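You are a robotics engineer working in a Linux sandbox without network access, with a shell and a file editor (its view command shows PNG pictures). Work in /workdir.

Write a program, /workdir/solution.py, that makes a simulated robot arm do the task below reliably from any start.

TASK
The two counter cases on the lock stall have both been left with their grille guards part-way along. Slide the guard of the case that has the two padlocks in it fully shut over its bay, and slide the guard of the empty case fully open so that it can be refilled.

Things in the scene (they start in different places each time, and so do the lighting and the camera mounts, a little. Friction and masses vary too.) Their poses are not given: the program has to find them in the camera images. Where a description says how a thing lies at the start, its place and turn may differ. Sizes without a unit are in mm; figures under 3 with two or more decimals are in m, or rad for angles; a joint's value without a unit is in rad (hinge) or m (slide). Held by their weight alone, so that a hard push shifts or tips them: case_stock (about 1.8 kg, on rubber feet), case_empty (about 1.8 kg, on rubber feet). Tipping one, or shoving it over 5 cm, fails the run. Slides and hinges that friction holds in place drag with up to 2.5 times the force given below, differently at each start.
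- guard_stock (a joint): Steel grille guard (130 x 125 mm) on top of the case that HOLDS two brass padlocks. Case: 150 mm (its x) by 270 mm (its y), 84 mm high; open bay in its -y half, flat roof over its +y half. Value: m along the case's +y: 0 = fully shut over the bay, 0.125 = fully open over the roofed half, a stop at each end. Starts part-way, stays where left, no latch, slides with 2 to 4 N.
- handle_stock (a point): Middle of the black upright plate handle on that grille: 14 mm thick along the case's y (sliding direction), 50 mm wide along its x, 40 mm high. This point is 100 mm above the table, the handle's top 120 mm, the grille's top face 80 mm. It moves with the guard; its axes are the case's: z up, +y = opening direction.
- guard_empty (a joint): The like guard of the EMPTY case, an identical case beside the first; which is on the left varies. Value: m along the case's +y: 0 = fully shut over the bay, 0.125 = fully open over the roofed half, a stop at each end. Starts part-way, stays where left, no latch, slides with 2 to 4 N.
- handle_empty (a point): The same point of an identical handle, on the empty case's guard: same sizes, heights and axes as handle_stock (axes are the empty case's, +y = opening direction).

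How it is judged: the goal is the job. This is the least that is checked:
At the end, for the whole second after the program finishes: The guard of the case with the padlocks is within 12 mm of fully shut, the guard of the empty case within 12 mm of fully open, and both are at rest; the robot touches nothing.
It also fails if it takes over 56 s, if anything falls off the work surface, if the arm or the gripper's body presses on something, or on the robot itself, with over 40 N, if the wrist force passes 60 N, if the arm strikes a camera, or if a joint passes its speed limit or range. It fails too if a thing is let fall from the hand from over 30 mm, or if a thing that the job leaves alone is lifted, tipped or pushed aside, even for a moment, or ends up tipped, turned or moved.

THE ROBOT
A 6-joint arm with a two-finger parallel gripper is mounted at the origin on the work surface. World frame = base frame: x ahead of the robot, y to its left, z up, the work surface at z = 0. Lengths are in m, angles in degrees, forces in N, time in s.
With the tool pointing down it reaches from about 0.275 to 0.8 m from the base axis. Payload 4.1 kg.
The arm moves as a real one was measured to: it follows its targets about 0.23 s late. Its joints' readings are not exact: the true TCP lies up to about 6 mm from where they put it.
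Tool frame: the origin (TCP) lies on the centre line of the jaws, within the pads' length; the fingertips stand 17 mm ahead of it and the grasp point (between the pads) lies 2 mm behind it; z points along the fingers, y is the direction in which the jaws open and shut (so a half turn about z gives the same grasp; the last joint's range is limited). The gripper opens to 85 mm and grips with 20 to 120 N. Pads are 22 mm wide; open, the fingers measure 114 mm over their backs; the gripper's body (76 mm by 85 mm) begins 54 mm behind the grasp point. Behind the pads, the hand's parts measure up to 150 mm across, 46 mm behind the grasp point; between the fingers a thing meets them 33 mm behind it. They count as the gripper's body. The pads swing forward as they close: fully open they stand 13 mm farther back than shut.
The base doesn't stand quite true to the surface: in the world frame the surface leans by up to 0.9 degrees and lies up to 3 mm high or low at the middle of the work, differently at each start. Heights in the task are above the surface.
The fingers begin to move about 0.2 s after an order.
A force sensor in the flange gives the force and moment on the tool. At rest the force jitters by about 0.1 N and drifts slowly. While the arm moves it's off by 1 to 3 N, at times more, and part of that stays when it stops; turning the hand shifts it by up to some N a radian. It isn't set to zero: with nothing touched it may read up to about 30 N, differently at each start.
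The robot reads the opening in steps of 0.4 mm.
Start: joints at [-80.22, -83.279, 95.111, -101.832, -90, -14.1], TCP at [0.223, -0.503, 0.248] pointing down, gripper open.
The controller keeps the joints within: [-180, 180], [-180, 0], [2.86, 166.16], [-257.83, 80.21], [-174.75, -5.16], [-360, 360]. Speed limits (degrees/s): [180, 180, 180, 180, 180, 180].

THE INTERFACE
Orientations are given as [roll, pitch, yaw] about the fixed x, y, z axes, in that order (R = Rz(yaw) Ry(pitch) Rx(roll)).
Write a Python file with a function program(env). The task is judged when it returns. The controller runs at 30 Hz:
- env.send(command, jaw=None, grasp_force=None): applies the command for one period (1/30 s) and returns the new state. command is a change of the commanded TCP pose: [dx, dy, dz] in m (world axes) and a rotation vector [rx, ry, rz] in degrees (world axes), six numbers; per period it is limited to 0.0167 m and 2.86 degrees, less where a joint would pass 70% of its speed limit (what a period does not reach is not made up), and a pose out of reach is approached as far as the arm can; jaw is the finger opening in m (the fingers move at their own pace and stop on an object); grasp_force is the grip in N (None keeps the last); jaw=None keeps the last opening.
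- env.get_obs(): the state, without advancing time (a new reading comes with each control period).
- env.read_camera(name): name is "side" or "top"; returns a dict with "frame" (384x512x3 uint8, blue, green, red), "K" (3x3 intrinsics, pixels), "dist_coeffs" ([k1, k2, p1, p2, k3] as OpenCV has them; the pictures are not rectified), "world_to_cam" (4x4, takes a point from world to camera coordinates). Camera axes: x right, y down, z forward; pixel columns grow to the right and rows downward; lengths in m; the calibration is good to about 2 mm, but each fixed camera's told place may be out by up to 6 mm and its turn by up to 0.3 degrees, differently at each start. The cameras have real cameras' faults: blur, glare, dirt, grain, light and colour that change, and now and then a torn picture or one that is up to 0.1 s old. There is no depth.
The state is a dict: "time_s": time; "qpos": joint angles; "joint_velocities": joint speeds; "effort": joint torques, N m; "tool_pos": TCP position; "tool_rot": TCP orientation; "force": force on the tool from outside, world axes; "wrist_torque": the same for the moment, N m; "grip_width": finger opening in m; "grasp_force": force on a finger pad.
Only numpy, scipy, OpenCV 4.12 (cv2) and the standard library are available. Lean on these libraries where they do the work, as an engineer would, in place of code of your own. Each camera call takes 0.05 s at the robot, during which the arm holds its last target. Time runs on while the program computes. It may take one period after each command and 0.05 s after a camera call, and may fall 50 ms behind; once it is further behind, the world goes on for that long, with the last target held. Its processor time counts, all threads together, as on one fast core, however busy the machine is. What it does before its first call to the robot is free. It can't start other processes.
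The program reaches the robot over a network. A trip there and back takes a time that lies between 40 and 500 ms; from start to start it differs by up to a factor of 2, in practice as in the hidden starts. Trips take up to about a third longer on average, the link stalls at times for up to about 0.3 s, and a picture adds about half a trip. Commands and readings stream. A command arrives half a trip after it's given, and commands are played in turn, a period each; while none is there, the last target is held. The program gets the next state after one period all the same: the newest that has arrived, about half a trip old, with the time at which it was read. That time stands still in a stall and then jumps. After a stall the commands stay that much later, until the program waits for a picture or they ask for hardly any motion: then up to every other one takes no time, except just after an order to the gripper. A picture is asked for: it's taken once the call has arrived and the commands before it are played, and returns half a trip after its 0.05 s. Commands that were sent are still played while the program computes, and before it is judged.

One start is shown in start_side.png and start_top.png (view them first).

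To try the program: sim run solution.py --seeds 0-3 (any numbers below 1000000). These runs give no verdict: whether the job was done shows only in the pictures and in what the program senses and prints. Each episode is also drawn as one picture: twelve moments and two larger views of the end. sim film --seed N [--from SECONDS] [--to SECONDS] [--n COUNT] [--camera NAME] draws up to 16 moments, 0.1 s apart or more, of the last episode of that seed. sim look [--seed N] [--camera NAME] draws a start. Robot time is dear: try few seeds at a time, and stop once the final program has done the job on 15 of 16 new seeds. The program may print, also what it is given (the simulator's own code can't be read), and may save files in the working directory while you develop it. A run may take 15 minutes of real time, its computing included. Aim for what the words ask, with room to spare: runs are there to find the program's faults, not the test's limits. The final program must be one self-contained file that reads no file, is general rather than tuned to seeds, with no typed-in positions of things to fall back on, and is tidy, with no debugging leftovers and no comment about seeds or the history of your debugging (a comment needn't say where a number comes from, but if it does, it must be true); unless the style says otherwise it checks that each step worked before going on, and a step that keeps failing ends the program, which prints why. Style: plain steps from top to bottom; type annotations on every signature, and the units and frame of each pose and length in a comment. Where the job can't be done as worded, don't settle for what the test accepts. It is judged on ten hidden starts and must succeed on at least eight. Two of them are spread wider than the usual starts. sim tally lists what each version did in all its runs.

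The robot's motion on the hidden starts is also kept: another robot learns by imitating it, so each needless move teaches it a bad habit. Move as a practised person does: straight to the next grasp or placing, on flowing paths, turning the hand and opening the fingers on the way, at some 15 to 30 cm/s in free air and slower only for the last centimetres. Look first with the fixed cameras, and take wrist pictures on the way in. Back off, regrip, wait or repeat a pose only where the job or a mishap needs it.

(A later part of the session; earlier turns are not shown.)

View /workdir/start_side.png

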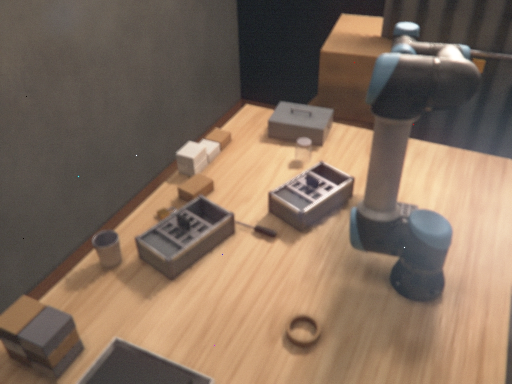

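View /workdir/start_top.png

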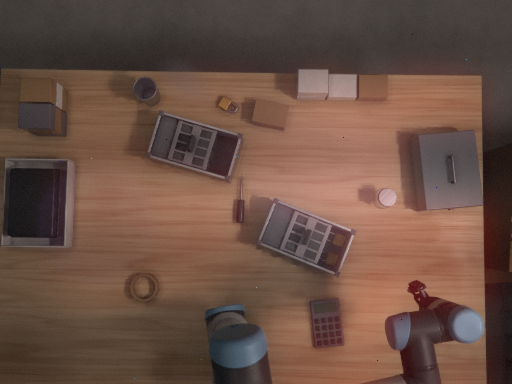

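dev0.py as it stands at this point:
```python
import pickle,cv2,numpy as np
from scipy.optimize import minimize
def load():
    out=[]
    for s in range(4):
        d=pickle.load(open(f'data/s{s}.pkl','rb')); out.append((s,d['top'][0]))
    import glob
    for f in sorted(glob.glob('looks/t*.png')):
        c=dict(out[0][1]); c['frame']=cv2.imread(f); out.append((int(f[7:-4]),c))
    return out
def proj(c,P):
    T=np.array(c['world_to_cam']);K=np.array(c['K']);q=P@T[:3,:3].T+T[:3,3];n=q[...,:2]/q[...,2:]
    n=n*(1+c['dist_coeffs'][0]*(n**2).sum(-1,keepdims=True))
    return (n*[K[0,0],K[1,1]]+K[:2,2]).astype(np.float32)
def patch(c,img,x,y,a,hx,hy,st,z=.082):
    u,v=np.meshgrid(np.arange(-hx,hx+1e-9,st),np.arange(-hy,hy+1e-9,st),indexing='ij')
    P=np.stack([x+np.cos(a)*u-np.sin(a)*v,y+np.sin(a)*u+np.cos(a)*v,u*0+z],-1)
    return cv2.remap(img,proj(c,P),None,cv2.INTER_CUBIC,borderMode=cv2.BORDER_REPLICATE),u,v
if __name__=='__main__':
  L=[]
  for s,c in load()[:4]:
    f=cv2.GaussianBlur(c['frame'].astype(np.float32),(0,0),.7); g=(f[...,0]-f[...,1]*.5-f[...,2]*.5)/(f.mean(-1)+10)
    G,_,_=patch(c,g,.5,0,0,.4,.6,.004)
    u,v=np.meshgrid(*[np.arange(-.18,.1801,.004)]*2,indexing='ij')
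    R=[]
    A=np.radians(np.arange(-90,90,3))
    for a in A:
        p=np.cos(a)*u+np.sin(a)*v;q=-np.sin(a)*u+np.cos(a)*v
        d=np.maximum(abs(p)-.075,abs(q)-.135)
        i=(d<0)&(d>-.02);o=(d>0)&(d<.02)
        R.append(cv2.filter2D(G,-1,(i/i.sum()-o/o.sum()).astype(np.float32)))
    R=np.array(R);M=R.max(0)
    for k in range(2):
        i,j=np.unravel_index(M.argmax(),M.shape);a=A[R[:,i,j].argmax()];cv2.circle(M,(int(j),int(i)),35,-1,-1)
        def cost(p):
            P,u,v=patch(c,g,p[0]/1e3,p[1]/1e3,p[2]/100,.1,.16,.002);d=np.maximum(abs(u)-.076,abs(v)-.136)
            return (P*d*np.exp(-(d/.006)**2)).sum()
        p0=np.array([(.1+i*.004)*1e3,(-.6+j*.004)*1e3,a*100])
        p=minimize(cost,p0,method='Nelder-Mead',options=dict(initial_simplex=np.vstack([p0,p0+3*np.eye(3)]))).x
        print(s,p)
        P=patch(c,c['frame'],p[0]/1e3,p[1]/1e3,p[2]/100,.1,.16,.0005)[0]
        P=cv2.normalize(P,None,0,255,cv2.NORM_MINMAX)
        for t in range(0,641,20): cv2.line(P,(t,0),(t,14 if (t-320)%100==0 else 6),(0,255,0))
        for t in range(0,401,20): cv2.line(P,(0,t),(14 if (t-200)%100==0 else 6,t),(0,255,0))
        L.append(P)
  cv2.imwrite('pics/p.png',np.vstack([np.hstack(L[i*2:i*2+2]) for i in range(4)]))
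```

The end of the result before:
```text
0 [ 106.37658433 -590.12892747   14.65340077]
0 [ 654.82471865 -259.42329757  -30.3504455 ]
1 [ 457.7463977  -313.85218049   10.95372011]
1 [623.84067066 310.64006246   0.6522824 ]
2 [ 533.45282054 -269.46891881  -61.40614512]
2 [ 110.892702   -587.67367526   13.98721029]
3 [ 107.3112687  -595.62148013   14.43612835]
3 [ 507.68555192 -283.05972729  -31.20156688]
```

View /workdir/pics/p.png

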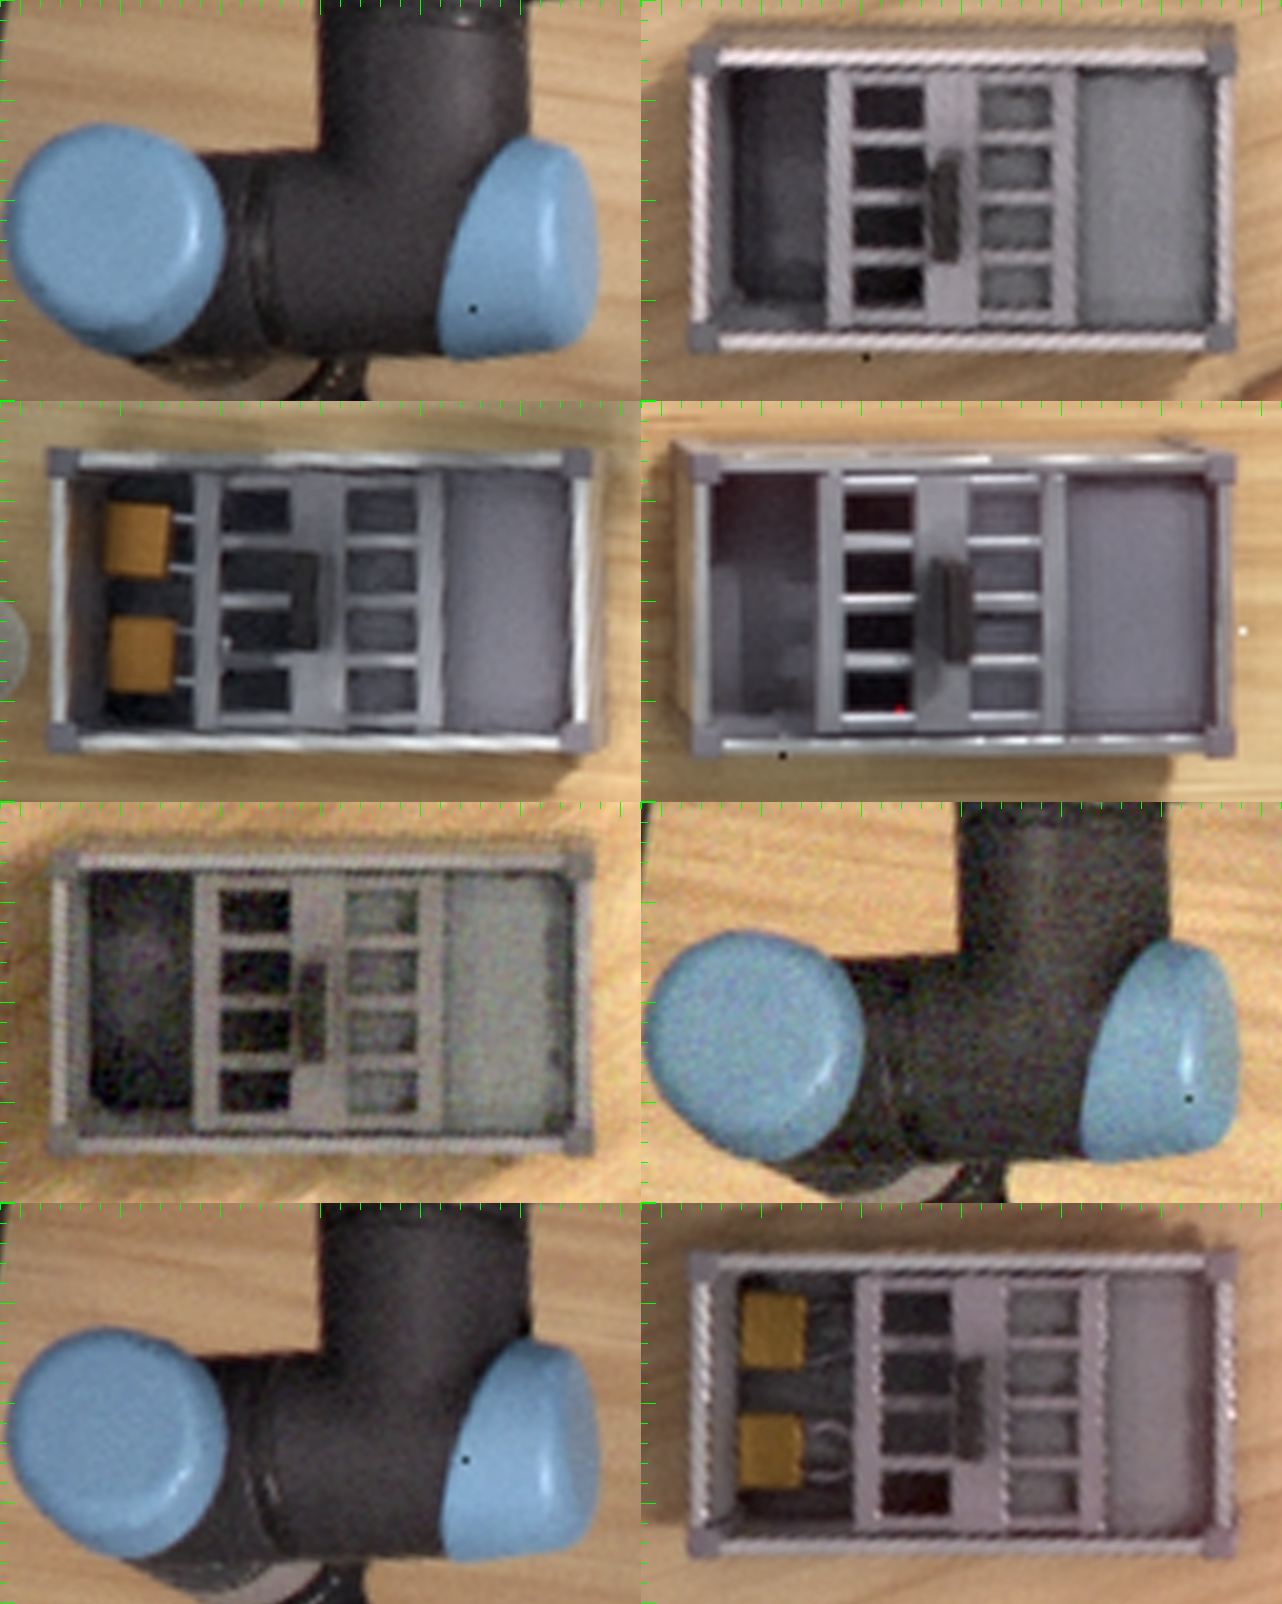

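```bash
cd /workdir; (for s in $(seq 148 239); do p=$(sim look --seed $s --camera top | awk '/picture/{print $2}'); mv $p looks/t$s.png; done) 
cat > vision.py <<'E'
"""Shut the guard of the case that holds the padlocks and open that of the empty case.

The top camera finds both cases by matching drawings of the grille and the rim. The
arm then pinches each handle from above and slides it until the wrist feels the stop.

Units: m, s, N and rad, unless a comment says otherwise.
World frame: the robot's base, z up from the work surface.
Case frame: origin in the middle of the case, z up, +y the way its guard opens.
"""
from dataclasses import dataclass
from typing import Any

import cv2
import numpy as np
from scipy.interpolate import BSpline
from scipy.optimize import minimize_scalar

# The cases (m; pairs are half sizes along the case's x and y).
CASE_HALF = (0.075, 0.135)
GUARD_HALF = (0.065, 0.0625)
HANDLE_HALF = (0.025, 0.007)
RIM_WIDTH = 0.008
TRAVEL = 0.125  # from fully shut to fully open
DECK_Z = 0.081  # world height of the grille and the rim round it

# Looking.
REACH = (0.25, 0.85)  # m from the base axis: where guards are looked for
COARSE_STEP = 0.003  # m per pixel
FINE_STEP = 0.001  # m per pixel
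MIN_MATCH = 0.4  # correlation of a drawing with the picture
MIN_BRASS_LEAD = 0.1  # how much yellower the stocked bay must be than the empty one


class StepFailed(Exception):
    """A step did not work; the message says why."""


@dataclass
class Case:
    handle: np.ndarray  # middle of the handle, world xy, m
    yaw: float  # turn of the case frame about world z, rad
    slide: float  # guard's distance from fully shut, m
    match: float  # correlation of the drawings with the picture
    brass: float  # yellowness of the bay's contents, 0 for none


def axes(yaw: float) -> np.ndarray:
    """Rows: world xy directions of the x and y axes of a frame turned by yaw (rad)."""
    return np.array([[np.cos(yaw), np.sin(yaw)], [-np.sin(yaw), np.cos(yaw)]])


def grid(half: tuple[float, float], step: float) -> np.ndarray:
    """Local xy (m) of each pixel of a centred patch; rows run along x, columns along y."""
    ticks = [step * np.arange(-round(h / step), round(h / step) + 1) for h in half]
    return np.dstack(np.meshgrid(*ticks, indexing="ij"))


def rectify(image: np.ndarray, camera: dict[str, Any], centre: np.ndarray, yaw: float,
            half: tuple[float, float], step: float) -> np.ndarray:
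    """Plan view at DECK_Z, laid out like grid(), about centre (world xy, m) at yaw (rad)."""
    rows, cols = (round(h / step) for h in half)
    x_axis, y_axis = step * axes(yaw)
    pixel_to_world = np.array([[*y_axis, 0, 0], [*x_axis, 0, 0],
                               [*(centre - rows * x_axis - cols * y_axis), DECK_Z, 1]]).T
    homography = np.asarray(camera["K"]) @ np.asarray(camera["world_to_cam"])[:3] @ pixel_to_world
    return cv2.warpPerspective(image, homography, (2 * cols + 1, 2 * rows + 1),
                               flags=cv2.INTER_LINEAR | cv2.WARP_INVERSE_MAP,
                               borderMode=cv2.BORDER_REFLECT)


def detail(image: np.ndarray, step: float) -> np.ndarray:
    """Keep what is about as narrow as the bars and the rim; step is in m per pixel."""
    image = image.astype(np.float32)
    return cv2.GaussianBlur(image, (0, 0), 0.0015 / step) - cv2.GaussianBlur(image, (0, 0), 0.008 / step)


def draw_guard(step: float) -> np.ndarray:
    """The grille from above: light bars round 2 x 4 darker windows, and the black handle."""
    x, y = np.abs(grid(GUARD_HALF, step)).transpose(2, 0, 1)
    windows = (np.abs(x % 0.030 - 0.015) < 0.0115) & (x < 0.060) & (y > 0.0135) & (y < 0.0495)
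    handle = (x <= HANDLE_HALF[0]) & (y <= HANDLE_HALF[1])
    return detail(1.0 - windows - 0.5 * handle, step)


def draw_rim(step: float) -> np.ndarray:
    """The light rim of a case from above."""
    points = grid((CASE_HALF[0] + 0.003, CASE_HALF[1] + 0.003), step)
    inset = (CASE_HALF - np.abs(points)).min(axis=2)
    return detail(np.abs(inset - RIM_WIDTH / 2) < (RIM_WIDTH + step) / 2, step)


def spot_guards(edges: np.ndarray, camera: dict[str, Any], count: int) -> list[tuple[np.ndarray, float]]:
    """The most grille-like places in reach: (world xy in m, yaw in rad up to a half turn)."""
    drawing = draw_guard(COARSE_STEP)
    ...
E
cat > patch.py <<'E'
s=open('vision.py').read()
s=s[:s.index("    drawing = draw_guard(COARSE_STEP)")]+'''    drawing = draw_guard(COARSE_STEP)
    middle = np.array([np.mean(REACH), 0.0])  # world xy, m
    peaks = []
    for yaw in np.radians(np.arange(-90, 90, 6)):
        view = rectify(edges, camera, middle, yaw, (0.6, 0.6), COARSE_STEP)
        score = cv2.matchTemplate(view, drawing, cv2.TM_CCOEFF_NORMED)
        for pixel in np.argwhere((score == cv2.dilate(score, np.ones((21, 21)))) & (score > 0.3)):
            place = middle + COARSE_STEP * (pixel - np.array(score.shape) // 2) @ axes(yaw)
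            peaks.append((score[tuple(pixel)], place, yaw))
    spots = []
    for _, place, yaw in sorted(peaks, key=lambda peak: -peak[0]):
        apart = all(np.linalg.norm(place - other) > 2 * GUARD_HALF[0] for other, _ in spots)
        if apart and REACH[0] < np.linalg.norm(place) < REACH[1]:
            spots.append((place, yaw))
        if len(spots) == count:
            break
    return spots


def fit_case(picture: np.ndarray, edges: np.ndarray, camera: dict[str, Any],
             place: np.ndarray, rough_yaw: float) -> Case:
    """Measure the case whose guard is near place (world xy, m) and rough_yaw (rad)."""
    guard, rim = draw_guard(FINE_STEP), draw_rim(FINE_STEP)

    def locate(drawing: np.ndarray, yaw: float, play: tuple[float, float]) -> tuple[float, np.ndarray]:
        """Best match and its world xy (m) within play (m, along case x and y) of place."""
        half = tuple(np.array(drawing.shape) // 2 * FINE_STEP + play)
        view = rectify(edges, camera, place, yaw, half, FINE_STEP)
        score = cv2.matchTemplate(view, drawing, cv2.TM_CCOEFF_NORMED)
        shift = np.unravel_index(score.argmax(), score.shape) - np.array(score.shape) // 2
        return float(score.max()), place + FINE_STEP * shift @ axes(yaw)

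    guard_play, rim_play = (0.008, 0.008), (0.008, TRAVEL / 2 + 0.008)
    best = minimize_scalar(lambda yaw: -locate(guard, yaw, guard_play)[0] - locate(rim, yaw, rim_play)[0],
                           bounds=(rough_yaw - 0.12, rough_yaw + 0.12), options={"xatol": 0.001})
    yaw = float(best.x)
    handle, centre = locate(guard, yaw, guard_play)[1], locate(rim, yaw, rim_play)[1]

    # The bay is the darker half, and brass shows in it as the only yellow.
    inside = (CASE_HALF[0] - 0.015, CASE_HALF[1] - 0.015)
    view = rectify(cv2.GaussianBlur(picture, (0, 0), 1.5), camera, centre, yaw, inside, COARSE_STEP)
    bay, roof = np.array_split(np.log(view + 10), 2, axis=1)
    dbg=np.percentile(roof.mean(axis=2), 20)-np.percentile(bay.mean(axis=2), 20)
    if np.percentile(bay.mean(axis=2), 20) > np.percentile(roof.mean(axis=2), 20):
        bay, yaw = roof, yaw + np.pi
    yellow = bay[..., 1] - bay[..., 0]
    brass = np.percentile(yellow, 95) - np.median(yellow)
    slide = TRAVEL / 2 + (handle - centre) @ axes(yaw)[1]
    c= Case(handle, yaw, float(slide), float(-best.fun / 2), float(brass))
    c.dbg=(dbg,(handle - centre) @ axes(yaw)[0]*1e3,locate(guard, best.x, guard_play)[0],locate(rim, best.x, rim_play)[0])
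    return c

def see(camera,count=2):
    picture = cv2.undistort(camera['frame'].astype(np.float32), np.asarray(camera["K"]), np.asarray(camera["dist_coeffs"]))
    edges = detail(np.log(picture @ [0.5, 0.5, 0.0] + 10), COARSE_STEP)
    edges /= np.sqrt(cv2.GaussianBlur(edges ** 2, (0, 0), 4) + 0.03 ** 2)
    return picture,[fit_case(picture,edges,camera,*s) for s in spot_guards(edges,camera,count)]
'''
open('vision.py','w').write(s)
E
python3 patch.py
cat > ev.py <<'E'
from dev0 import load
from vision import *
import time
cv2.setNumThreads(1)
L=[];R=[]
for s,c in load():
    t=time.time();pic,cs=see(c,3);t=time.time()-t
    third=cs[2].match if len(cs)>2 else 0
    cs=sorted(cs[:2],key=lambda k:-k.brass)
    for k in cs:
        R.append([s,*k.handle,np.degrees(k.yaw),k.slide*1e3,k.match,k.brass,*k.dbg,third,t])
        ctr=k.handle-(k.slide-TRAVEL/2)*axes(k.yaw)[1]
        P=cv2.normalize(rectify(pic,c,ctr,k.yaw,(.085,.145),.001),None,0,255,cv2.NORM_MINMAX).astype(np.uint8)
        g=int(round(145+(k.slide-TRAVEL/2)*1e3))
        for x in (-71,0,71):
            for y in (-131,0,131): cv2.circle(P,(145+y,85+x),1,(0,0,255),-1) if x or y else 0
        for x in (-60,-30,0,30,60):
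            for y in (-56,56): cv2.circle(P,(g+y,85+x),1,(0,255,0),-1)
        cv2.putText(P,str(s),(240,85),0,.4,(0,255,255));L.append(P)
R=np.array(R);np.set_printoptions(precision=3,suppress=True,linewidth=200)
print('seed x y yaw slide match brass dark lat g r third t')
for r in (R[::2],R[1::2]): print(np.percentile(r,[0,2,50,98,100],axis=0));print(r[r.argmin(0),0],r[r.argmax(0),0],sep='\n')
idx=list(np.argsort(R[:,5])[:24])+list(np.argsort(R[:,7])[:6])+list(np.argsort(R[:,10])[:6])+list(range(18))
cv2.imwrite('pics/p.png',np.vstack([np.hstack([L[j] for j in idx[i*6:i*6+6]]) for i in range(9)]))
E
python3 ev.py
```

View /workdir/pics/p.png

```text
seed x y yaw slide match brass dark lat g r third t
[[  0.      0.343  -0.315 -38.337  43.5     0.434   0.03    0.058  -3.      0.577   0.233   0.215   0.189]
 [  2.86    0.389  -0.304 -27.222  44.5     0.489   0.207   0.186  -2.      0.627   0.271   0.223   0.191]
 [167.5     0.527   0.125   1.128  62.5     0.62    0.487   0.433  -1.      0.777   0.475   0.287   0.208]
 [236.14    0.671   0.306  35.119  82.5     0.688   0.615   0.697   1.      0.846   0.58    0.357   0.225]
 [239.      0.696   0.339  41.463  84.5     0.703   0.652   0.745   2.      0.862   0.596   0.365   0.228]]
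[  0. 239.   1. 167. 203. 239. 204. 239. 136. 239. 184. 131. 124.]
[239. 120. 169. 127. 139. 182. 220. 221. 112. 236. 158. 139. 171.]
[[  0.      0.353  -0.332 -43.415  44.5     0.468   0.007  -0.003  -3.      0.622   0.234   0.215   0.189]
 [  2.86    0.415  -0.3   -33.223  45.36    0.519   0.008   0.123  -2.14    0.696   0.266   0.223   0.191]
 [167.5     0.525  -0.11    3.917  66.5     0.634   0.023   0.43   -1.      0.789   0.489   0.287   0.208]
 [236.14    0.655   0.309  41.291  83.5     0.699   0.068   0.72    1.      0.845   0.595   0.357   0.225]
 [239.      0.701   0.338 170.542  83.5     0.707   0.11    0.799   1.      0.857   0.607   0.365   0.228]]
[  0. 230. 121. 190. 219. 101. 185. 204. 168. 129. 133. 131. 124.]
[239. 122. 101. 204. 141. 151. 222. 201. 140. 136. 192. 139. 171.]
```

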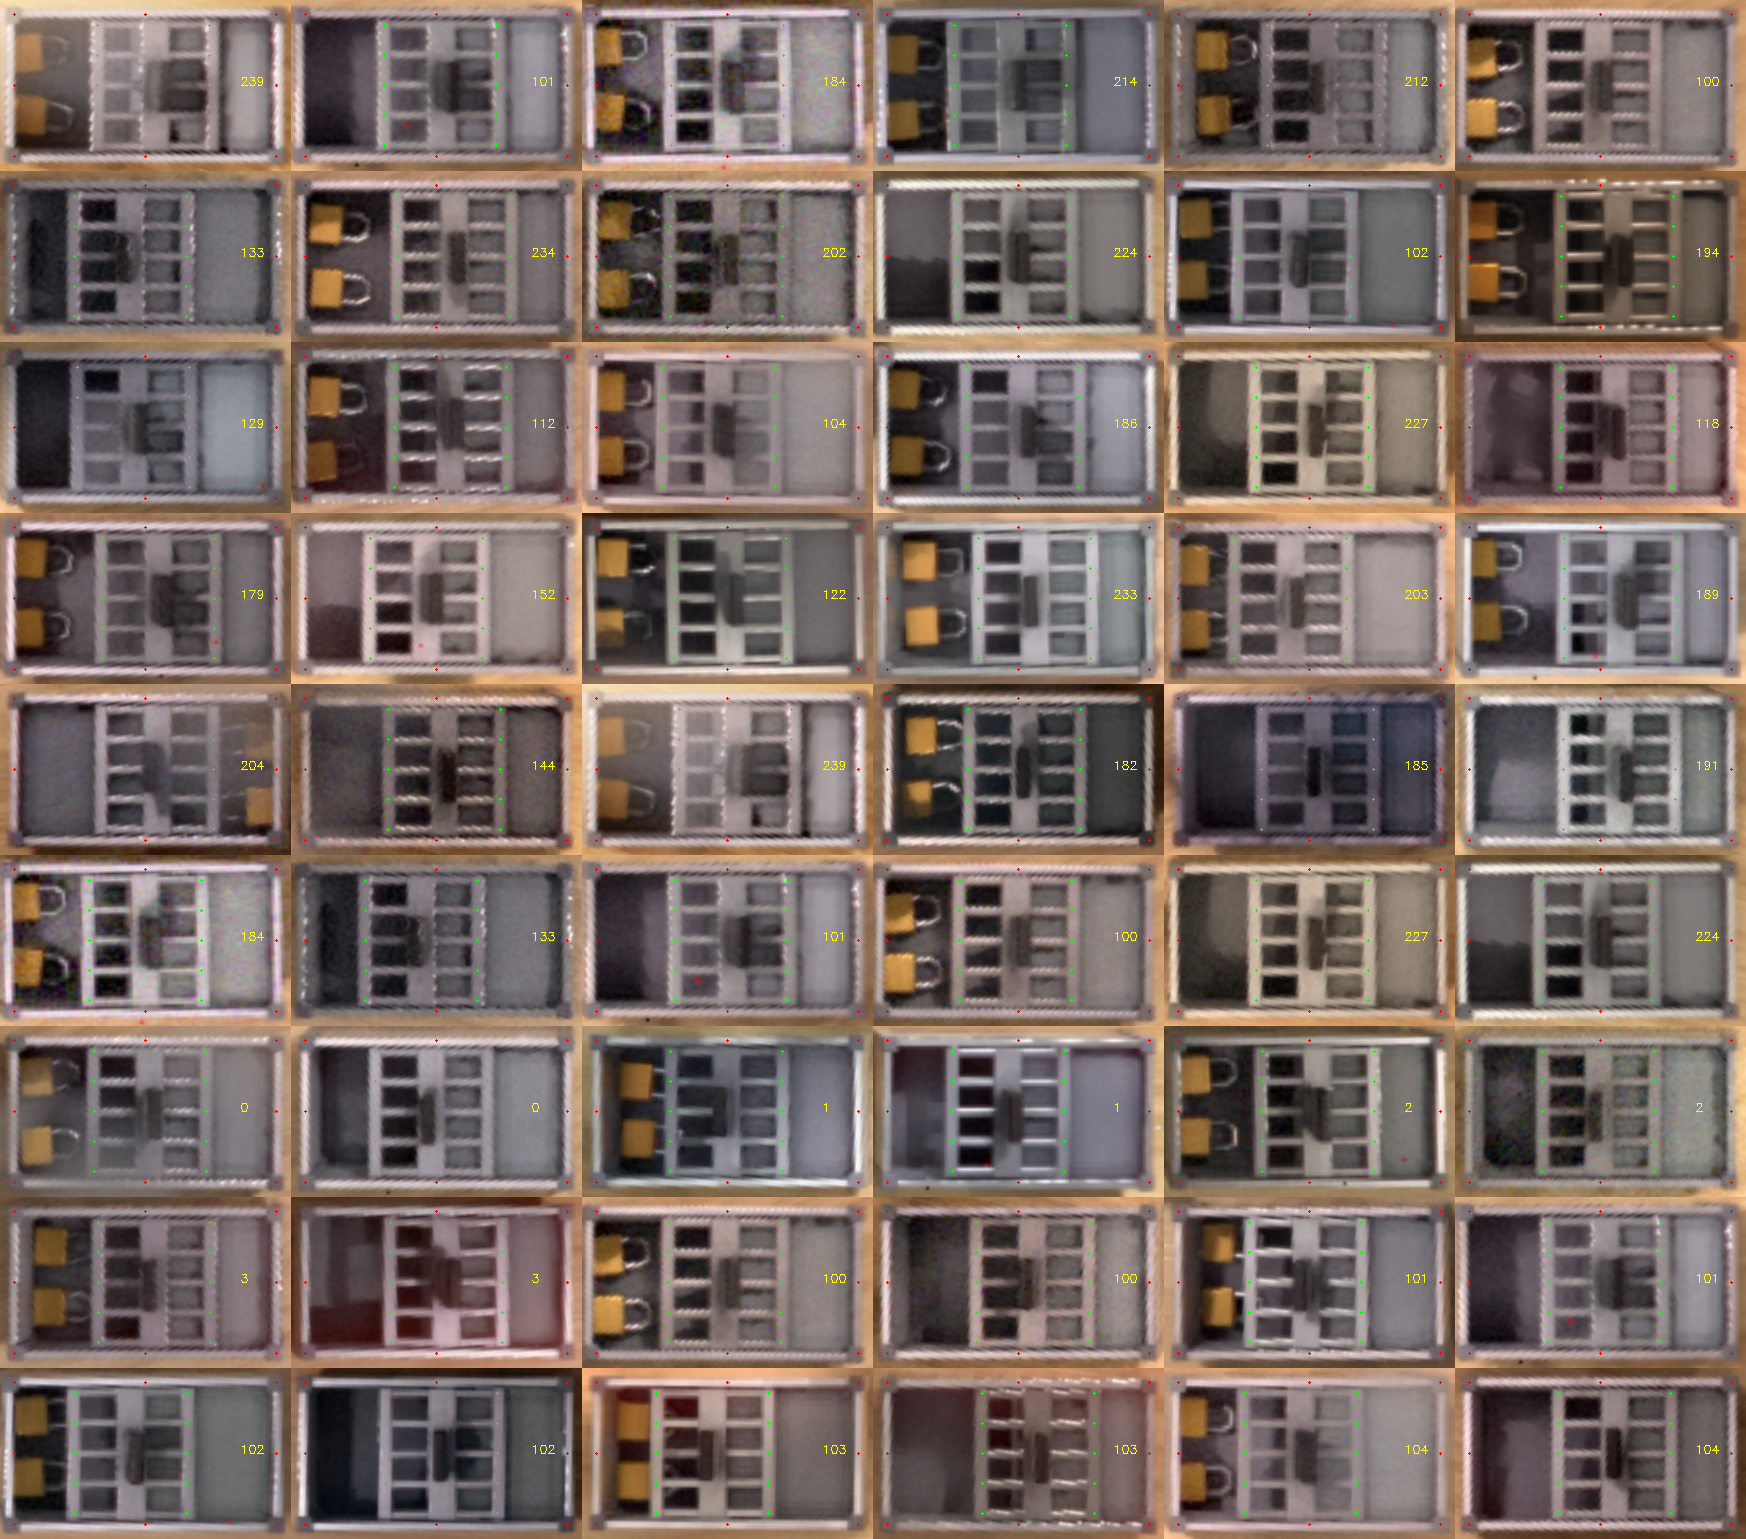

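```bash
cd /workdir; cat > ev2.py <<'E'
from dev0 import load
from vision import *
R=[]
for s,c in load():
    pic,cs=see(c,2); rows=[]
    for k in cs:
        ctr=k.handle-(k.slide-TRAVEL/2)*axes(k.yaw)[1]
        yaw=(k.yaw+np.pi/2)%np.pi-np.pi/2
        v=rectify(cv2.GaussianBlur(pic,(0,0),1.5),c,ctr,yaw,(.06,.12),.003); v=v/np.median(v,axis=(0,1))
        H=np.array_split(v,2,axis=1)
        f=lambda y:np.percentile(y,95)-np.median(y)
        b1=[f(h[...,1]-h[...,0]) for h in H]; b2=[f(h[...,1:].min(-1)-h[...,0]) for h in H]; b3=[f(h[...,1:].mean(-1)-h[...,0]) for h in H]
        d=[np.percentile(H[1].mean(-1),p)-np.percentile(H[0].mean(-1),p) for p in (5,10,20,35)]
        rows.append((b1,b2,b3,d))
    rows.sort(key=lambda r:-r[2][0])
    R.append([s]+[x for i in range(3) for x in (rows[0][i][0],max(rows[0][i][1],*rows[1][i]),rows[0][i][0]/max(rows[0][i][1],*rows[1][i]))]+rows[1][3])
R=np.array(R);np.set_printoptions(precision=3,suppress=True,linewidth=200)
print(np.percentile(R,[0,1,3,50,98,100],axis=0));print(R[R.argmin(0),0])
E
python3 ev2.py
```

```text
[[  0.      0.147   0.009   2.461   0.154   0.013   2.081   0.201   0.011   2.264  -0.043   0.015   0.054   0.053]
 [  1.43    0.152   0.01    3.146   0.161   0.015   2.91    0.219   0.014   2.53    0.054   0.087   0.105   0.106]
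 [100.29    0.186   0.01    5.161   0.187   0.017   5.223   0.251   0.015   3.755   0.065   0.11    0.139   0.148]
 [167.5     0.386   0.028  14.61    0.392   0.037  10.069   0.492   0.034  14.564   0.298   0.34    0.367   0.373]
 [236.14    0.548   0.073  35.647   0.549   0.078  22.897   0.682   0.126  31.537   0.57    0.552   0.58    0.586]
 [239.      0.57    0.091  42.098   0.571   0.104  23.954   0.724   0.235  34.754   0.605   0.609   0.602   0.644]]
[  0. 239. 128. 228. 239. 239. 228. 239. 239. 222. 144. 144. 144. 206.]
```

```bash
cd /workdir; cat > solution.py <<'E'
"""Shut the guard of the case that holds the padlocks and open that of the empty case.

The top camera finds both cases by matching drawings of the grille and the rim. The
arm then pinches each handle from above and slides it until the wrist feels the stop.

Units: m, s, N and rad, unless a comment says otherwise.
World frame: the robot's base, z up from the work surface.
Case frame: origin in the middle of the case, z up, +y the way its guard opens.
"""
from dataclasses import dataclass
from typing import Any

import cv2
import numpy as np
from scipy.interpolate import BSpline
from scipy.optimize import minimize_scalar

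# The cases (m; pairs are half sizes along the case's x and y).
CASE_HALF = (0.075, 0.135)
INSIDE_HALF = (0.060, 0.120)  # clear of the rim
GUARD_HALF = (0.065, 0.0625)
HANDLE_HALF = (0.025, 0.007)
RIM_WIDTH = 0.008
BAR_PITCH = 0.030  # along the case's x
BAR_WIDTH = 0.007
WINDOW_SPAN = (0.0135, 0.0495)  # from the handle, either way along the case's y
TRAVEL = 0.125  # from fully shut to fully open
DECK_Z = 0.081  # world height of the grille and the rim round it

# Looking.
REACH = (0.25, 0.85)  # m from the base axis: where guards are looked for
COARSE_STEP = 0.003  # m per pixel, about that of the top camera
FINE_STEP = 0.001  # m per pixel
MIN_MATCH = 0.37  # correlation of the drawings with the picture
MIN_BRASS_LEAD = 1.3  # yellowness of the stocked bay over that of any other half case
TRIES = 3

# Moving.
PERIOD = 1 / 30  # s
GRASP_Z = 0.113  # world height of the TCP on a handle, m
CARRY_Z = 0.195  # world height of the TCP over the handles, m
CRUISE_SPEED = 0.28  # m/s
ACCELERATION = 0.5  # m/s^2
JAW_OPEN = 0.085  # m
GRIP_FORCE = 30.0  # N


class StepFailed(Exception):
    """A step did not work; the message says why."""


@dataclass
class Case:
    centre: np.ndarray  # middle of the case, world xy, m
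    handle: np.ndarray  # middle of the handle, world xy, m
    yaw: float  # turn of the case frame about world z, rad
    match: float  # correlation of the drawings with the picture

    @property
    def slide(self) -> float:
        """The guard's distance from fully shut, m."""
        return float(TRAVEL / 2 + (self.handle - self.centre) @ axes(self.yaw)[1])


def axes(yaw: float) -> np.ndarray:
    """Rows: world xy directions of the x and y axes of a frame turned by yaw (rad)."""
    return np.array([[np.cos(yaw), np.sin(yaw)], [-np.sin(yaw), np.cos(yaw)]])


# ---------------------------------------------------------------- finding the cases

def grid(half: tuple[float, float], step: float) -> np.ndarray:
    """Local xy (m) of each pixel of a centred patch; x grows down the rows, y along them."""
    ticks = [step * np.arange(-round(h / step), round(h / step) + 1) for h in half]
    return np.dstack(np.meshgrid(*ticks, indexing="ij"))


def rectify(image: np.ndarray, camera: dict[str, Any], centre: np.ndarray, yaw: float,
            half: tuple[float, float], step: float) -> np.ndarray:
    """Plan view at DECK_Z, laid out like grid(), about centre (world xy, m) at yaw (rad)."""
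    rows, cols = (round(h / step) for h in half)
    x_axis, y_axis = step * axes(yaw)
    corner = centre - rows * x_axis - cols * y_axis  # world xy, m
    pixel_to_world = np.array([[*y_axis, 0, 0], [*x_axis, 0, 0], [*corner, DECK_Z, 1]]).T
    homography = np.asarray(camera["K"]) @ np.asarray(camera["world_to_cam"])[:3] @ pixel_to_world
    return cv2.warpPerspective(image, homography, (2 * cols + 1, 2 * rows + 1),
                               flags=cv2.INTER_LINEAR | cv2.WARP_INVERSE_MAP,
                               borderMode=cv2.BORDER_REPLICATE)


def detail(image: np.ndarray, step: float) -> np.ndarray:
    """Keep what is about as narrow as the bars and the rim; step is in m per pixel."""
    image = image.astype(np.float32)
    sharp, soft = (cv2.GaussianBlur(image, (0, 0), blur / step) for blur in (0.0015, RIM_WIDTH))
    return sharp - soft


def draw_guard(step: float) -> np.ndarray:
    """The grille from above at step m per pixel: light bars, dark windows, black handle."""
    x, y = np.abs(grid(GUARD_HALF, step)).transpose(2, 0, 1)
    between_bars = np.abs(x % BAR_PITCH - BAR_PITCH / 2) < (BAR_PITCH - BAR_WIDTH) / 2
    windows = between_bars & (x < 2 * BAR_PITCH) & (y > WINDOW_SPAN[0]) & (y < WINDOW_SPAN[1])
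    handle = (x <= HANDLE_HALF[0]) & (y <= HANDLE_HALF[1])
    return detail(1.0 - windows - 0.5 * handle, step)


def draw_rim(step: float) -> np.ndarray:
    """The light rim of a case from above at step m per pixel, with a 3 mm margin."""
    points = grid((CASE_HALF[0] + 0.003, CASE_HALF[1] + 0.003), step)  # case xy, m
    inset = (CASE_HALF - np.abs(points)).min(axis=2)  # m inside the outline
    return detail(np.abs(inset - RIM_WIDTH / 2) < (RIM_WIDTH + step) / 2, step)


def spot_guards(edges: np.ndarray, camera: dict[str, Any]) -> list[tuple[np.ndarray, float]]:
    """The four most grille-like places in reach: (world xy in m, yaw in rad up to a half turn)."""
    drawing = draw_guard(COARSE_STEP)
    middle = np.array([np.mean(REACH), 0.0])  # of the searched square, world xy, m
    peaks = []
    for yaw in np.radians(np.arange(-90, 90, 6)):
        view = rectify(edges, camera, middle, yaw, (0.66, 0.66), COARSE_STEP)
        score = cv2.matchTemplate(view, drawing, cv2.TM_CCOEFF_NORMED)
        for pixel in np.argwhere((score == cv2.dilate(score, np.ones((21, 21)))) & (score > 0.3)):
            place = middle + COARSE_STEP * (pixel - np.array(score.shape) // 2) @ axes(yaw)
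            peaks.append((score[tuple(pixel)], place, yaw))
    spots = []
    for _, place, yaw in sorted(peaks, key=lambda peak: -peak[0]):
        apart = all(np.linalg.norm(place - other) > 2 * GUARD_HALF[0] for other, _ in spots)
        if apart and REACH[0] < np.linalg.norm(place) < REACH[1]:
            spots.append((place, yaw))
    return spots[:4]


def fit_case(edges: np.ndarray, camera: dict[str, Any], place: np.ndarray, rough_yaw: float) -> Case:
    """Measure, up to a half turn, the case with a guard near place (world xy, m) at rough_yaw."""
    guard, rim = draw_guard(FINE_STEP), draw_rim(FINE_STEP)

    def locate(drawing: np.ndarray, yaw: float, play: tuple[float, float]) -> tuple[float, np.ndarray]:
        """Best match and its world xy (m) within play (m, along case x and y) of place."""
        half = tuple(np.array(drawing.shape) // 2 * FINE_STEP + play)
        view = rectify(edges, camera, place, yaw, half, FINE_STEP)
        score = cv2.matchTemplate(view, drawing, cv2.TM_CCOEFF_NORMED)
        shift = np.unravel_index(score.argmax(), score.shape) - np.array(score.shape) // 2
        return float(score.max()), place + FINE_STEP * shift @ axes(yaw)

    def case_at(yaw: float) -> Case:
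        """The best fit with the case turned by yaw (rad about world z)."""
        guard_match, handle = locate(guard, yaw, (0.008, 0.008))
        rim_match, centre = locate(rim, yaw, (0.008, TRAVEL / 2 + 0.008))
        return Case(centre, handle, yaw, (guard_match + rim_match) / 2)

    best = minimize_scalar(lambda yaw: -case_at(yaw).match, method="bounded",
                           bounds=(rough_yaw - 0.12, rough_yaw + 0.12), options={"xatol": 0.001})
    return case_at(float(best.x))


def inspect_halves(picture: np.ndarray, camera: dict[str, Any], case: Case) -> tuple[list[float], list[float]]:
    """Yellowness and lightness of the case's -y and +y halves, relative to its own grey."""
    view = rectify(cv2.GaussianBlur(picture, (0, 0), 1.5), camera, case.centre, case.yaw,
                   INSIDE_HALF, COARSE_STEP)
    halves = np.array_split(view / np.median(view, axis=(0, 1)), 2, axis=1)
    green_over_blue = [half[..., 1] - half[..., 0] for half in halves]
    return ([float(np.percentile(excess, 95) - np.median(excess)) for excess in green_over_blue],
            [float(np.percentile(half.mean(axis=2), 25)) for half in halves])


def read_scene(frame: np.ndarray, camera: dict[str, Any]) -> tuple[Case, Case]:
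    """The stocked case and the empty one in a top picture."""
    picture = cv2.undistort(frame.astype(np.float32), np.asarray(camera["K"]),
                            np.asarray(camera["dist_coeffs"]))
    # Steel stands out from wood in blue and green; evening out the contrast undoes haze.
    edges = detail(np.log(picture[..., :2].mean(axis=2) + 10), COARSE_STEP)
    edges /= np.sqrt(cv2.GaussianBlur(edges ** 2, (0, 0), 4) + 0.03 ** 2)
    fits = [fit_case(edges, camera, *spot) for spot in spot_guards(edges, camera)]
    cases = sorted((fit for fit in fits if fit.match > MIN_MATCH), key=lambda fit: -fit.match)[:2]
    if len(cases) < 2:
        raise StepFailed(f"the top camera shows {len(cases)} of the 2 cases")

    # The yellowest of the four half cases is the bay with the brass padlocks.
    yellow, light = map(np.array, zip(*(inspect_halves(picture, camera, case) for case in cases)))
    if yellow.max() < MIN_BRASS_LEAD * np.sort(yellow, axis=None)[-2]:
        raise StepFailed("cannot tell which case holds the padlocks")
    which, half = np.unravel_index(yellow.argmax(), yellow.shape)
    stock, empty = cases[which], cases[1 - which]
    stock.yaw += np.pi * half

    # The empty bay is darker than its roof; in a near tie the cases are taken to face alike.
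    roof_lead = light[1 - which, 1] - light[1 - which, 0]
    if roof_lead + 0.1 * np.cos(empty.yaw - stock.yaw) < 0:
        empty.yaw += np.pi
    return stock, empty


def find_cases(env: Any) -> tuple[Case, Case]:
    """Look for the stocked case and the empty one; the median rids pictures of tears and grain."""
    frames = []
    for _ in range(TRIES):
        shots = [env.read_camera("top") for _ in range(3)]
        frames += [shot["frame"] for shot in shots]
        try:
            return read_scene(np.median(frames, axis=0), shots[0])
        except StepFailed as failure:
            print(f"Unclear picture: {failure}.")
    raise StepFailed("the cases could not be made out")


# ---------------------------------------------------------------- moving the arm

E
cp solution.py head.py
cat > tail.py <<'E'
class Arm:
    def __init__(self, env):
        self.env=env; self.state=env.get_obs()
        self.position=np.array(self.state["tool_pos"]); self.yaw=np.radians(self.state["tool_rot"][2])
    def step(self, position=None, yaw=None, jaw=None):
        position=self.position if position is None else position
        yaw=self.yaw if yaw is None else yaw
        self.state=self.env.send([*(position-self.position),0,0,np.degrees(yaw-self.yaw)],jaw=jaw,grasp_force=None if jaw is None else GRIP_FORCE)
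        self.position,self.yaw=position,yaw
    def follow(self, path, yaw, speed, end_speed=0.):
        along=np.r_[0,np.cumsum(np.linalg.norm(np.diff(path,axis=0),axis=1))]
        mid=(along[1:]+along[:-1])/2
        v=np.minimum.reduce([np.full_like(mid,speed),np.sqrt(2*ACCELERATION*mid),np.sqrt(end_speed**2+ACCELERATION*(along[-1]-mid))])
        t=np.r_[0,np.cumsum(np.diff(along)/v)]
        y0=self.yaw
        for s in np.interp(np.linspace(0,t[-1],int(t[-1]/PERIOD)+2)[1:],t,along):
            u=np.clip((s/along[-1]-.15)/.7,0,1)
            self.step(np.array([np.interp(s,along,c) for c in path.T]),y0+(yaw-y0)*u*u*(3-2*u))
def program(env):
    stock,empty=find_cases(env); print(stock,stock.slide,empty,empty.slide)
    arm=Arm(env)
    for case,goal in sorted([(stock,0),(empty,TRAVEL)],key=lambda j:np.linalg.norm(j[0].handle-arm.position[:2])):
        a=np.array([*arm.position[:2],max(CARRY_Z,arm.position[2])]);b=np.array([*case.handle,CARRY_Z])
        d=(b-a)*min(1/2,.1/np.linalg.norm(b-a))
        P=[arm.position,a,a+d,b-d,b,[*case.handle,GRASP_Z]]
        path=BSpline([0,0,0,1,2,3,4,4,4],np.array(P),2)(np.linspace(0,4,800))
        arm.follow(path,(case.yaw+np.pi/2)%np.pi-np.pi/2,CRUISE_SPEED)
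        way=np.r_[axes(case.yaw)[1]*np.sign(goal-case.slide),0]
        env.mark(way,abs(goal-case.slide))
        arm.step(jaw=0)
        for i in range(45): arm.step()
        arm.follow(np.linspace(arm.position,arm.position+way*(abs(goal-case.slide)-.012),200),arm.yaw,.12,.012)
        for i in range(60): arm.step(arm.position+way*.012*PERIOD)
        for i in range(15): arm.step()
        arm.step(jaw=JAW_OPEN)
        for i in range(20): arm.step()
    arm.follow(np.linspace(arm.position,[*arm.position[:2],CARRY_Z],200),arm.yaw,CRUISE_SPEED)
E
cat > wrap.py <<'E'

_program=program
def program(env):
    import pickle,time
    class W:
        def __init__(s): s.log=[];s.marks=[];s.shots=[];s.cmd=np.array(env.get_obs()['tool_pos'])
        def get_obs(s): return env.get_obs()
        def read_camera(s,n): r=env.read_camera(n);s.shots.append(r);return r
        def mark(s,*a): s.marks.append((len(s.log),*a))
        def send(s,c,jaw=None,grasp_force=None):
            o=env.send(c,jaw=jaw,grasp_force=grasp_force);s.cmd=s.cmd+np.array(c[:3]);s.log.append(dict(o,cmd=s.cmd,jaw=jaw));return o
    w=W()
    try: _program(w)
    finally:
        n='data/log_%d.pkl'%int(abs(np.array(w.shots[0]['world_to_cam'])[:3,3]).sum()*1e5);print(n)
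        pickle.dump((w.log,w.marks,w.shots),open(n,'wb'))
E
cat head.py tail.py wrap.py > probe.py; sim run probe.py --seeds 0-1; python3 -c "import matplotlib; print(matplotlib.__version__)"
```

```text
seed 0: ran (19.37 s, 0.28 s of it while the program computed)
  peaks (forces smoothed over 0.04 s; joint_speed as a share of its limit): {'wrist_N': 14.7, 'joint_speed': 0.16}
  printed:
    Case(centre=array([0.52039516, 0.11282216]), handle=array([0.52105498, 0.11689212]), yaw=np.float64(-0.4056979092740672), match=0.636178120970726) 0.0665 Case(centre=array([ 0.65501546, -0.25909797]), handle=array([ 0.65161689, -0.26327526]), yaw=-0.30246180643046733, match=0.6653197109699249) 0.05749999999999994
    data/log_216108.pkl
seed 1: ran (20.26 s, 0.28 s of it while the program computed)
  peaks (forces smoothed over 0.04 s; joint_speed as a share of its limit): {'wrist_N': 36.22, 'joint_speed': 0.3}
  printed:
    Case(centre=array([ 0.45735623, -0.3144001 ]), handle=array([ 0.45746685, -0.31539396]), yaw=np.float64(0.11084661201515895), match=0.664385586977005) 0.06149999999999999 Case(centre=array([0.62484041, 0.31199894]), handle=array([0.62397349, 0.30198652]), yaw=0.013299940408522764, match=0.5983891785144806) 0.052499999999999984
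    data/log_215661.pkl
seed 0 drawn, picture: /workdir/pics/film_6_0.png
seed 1 drawn, picture: /workdir/pics/film_6_1.png
2 run
Traceback (most recent call last):
  File "<string>", line 1, in <module>
    import matplotlib; print(matplotlib.__version__)
    ^^^^^^^^^^^^^^^^^
ModuleNotFoundError: No module named 'matplotlib'
```

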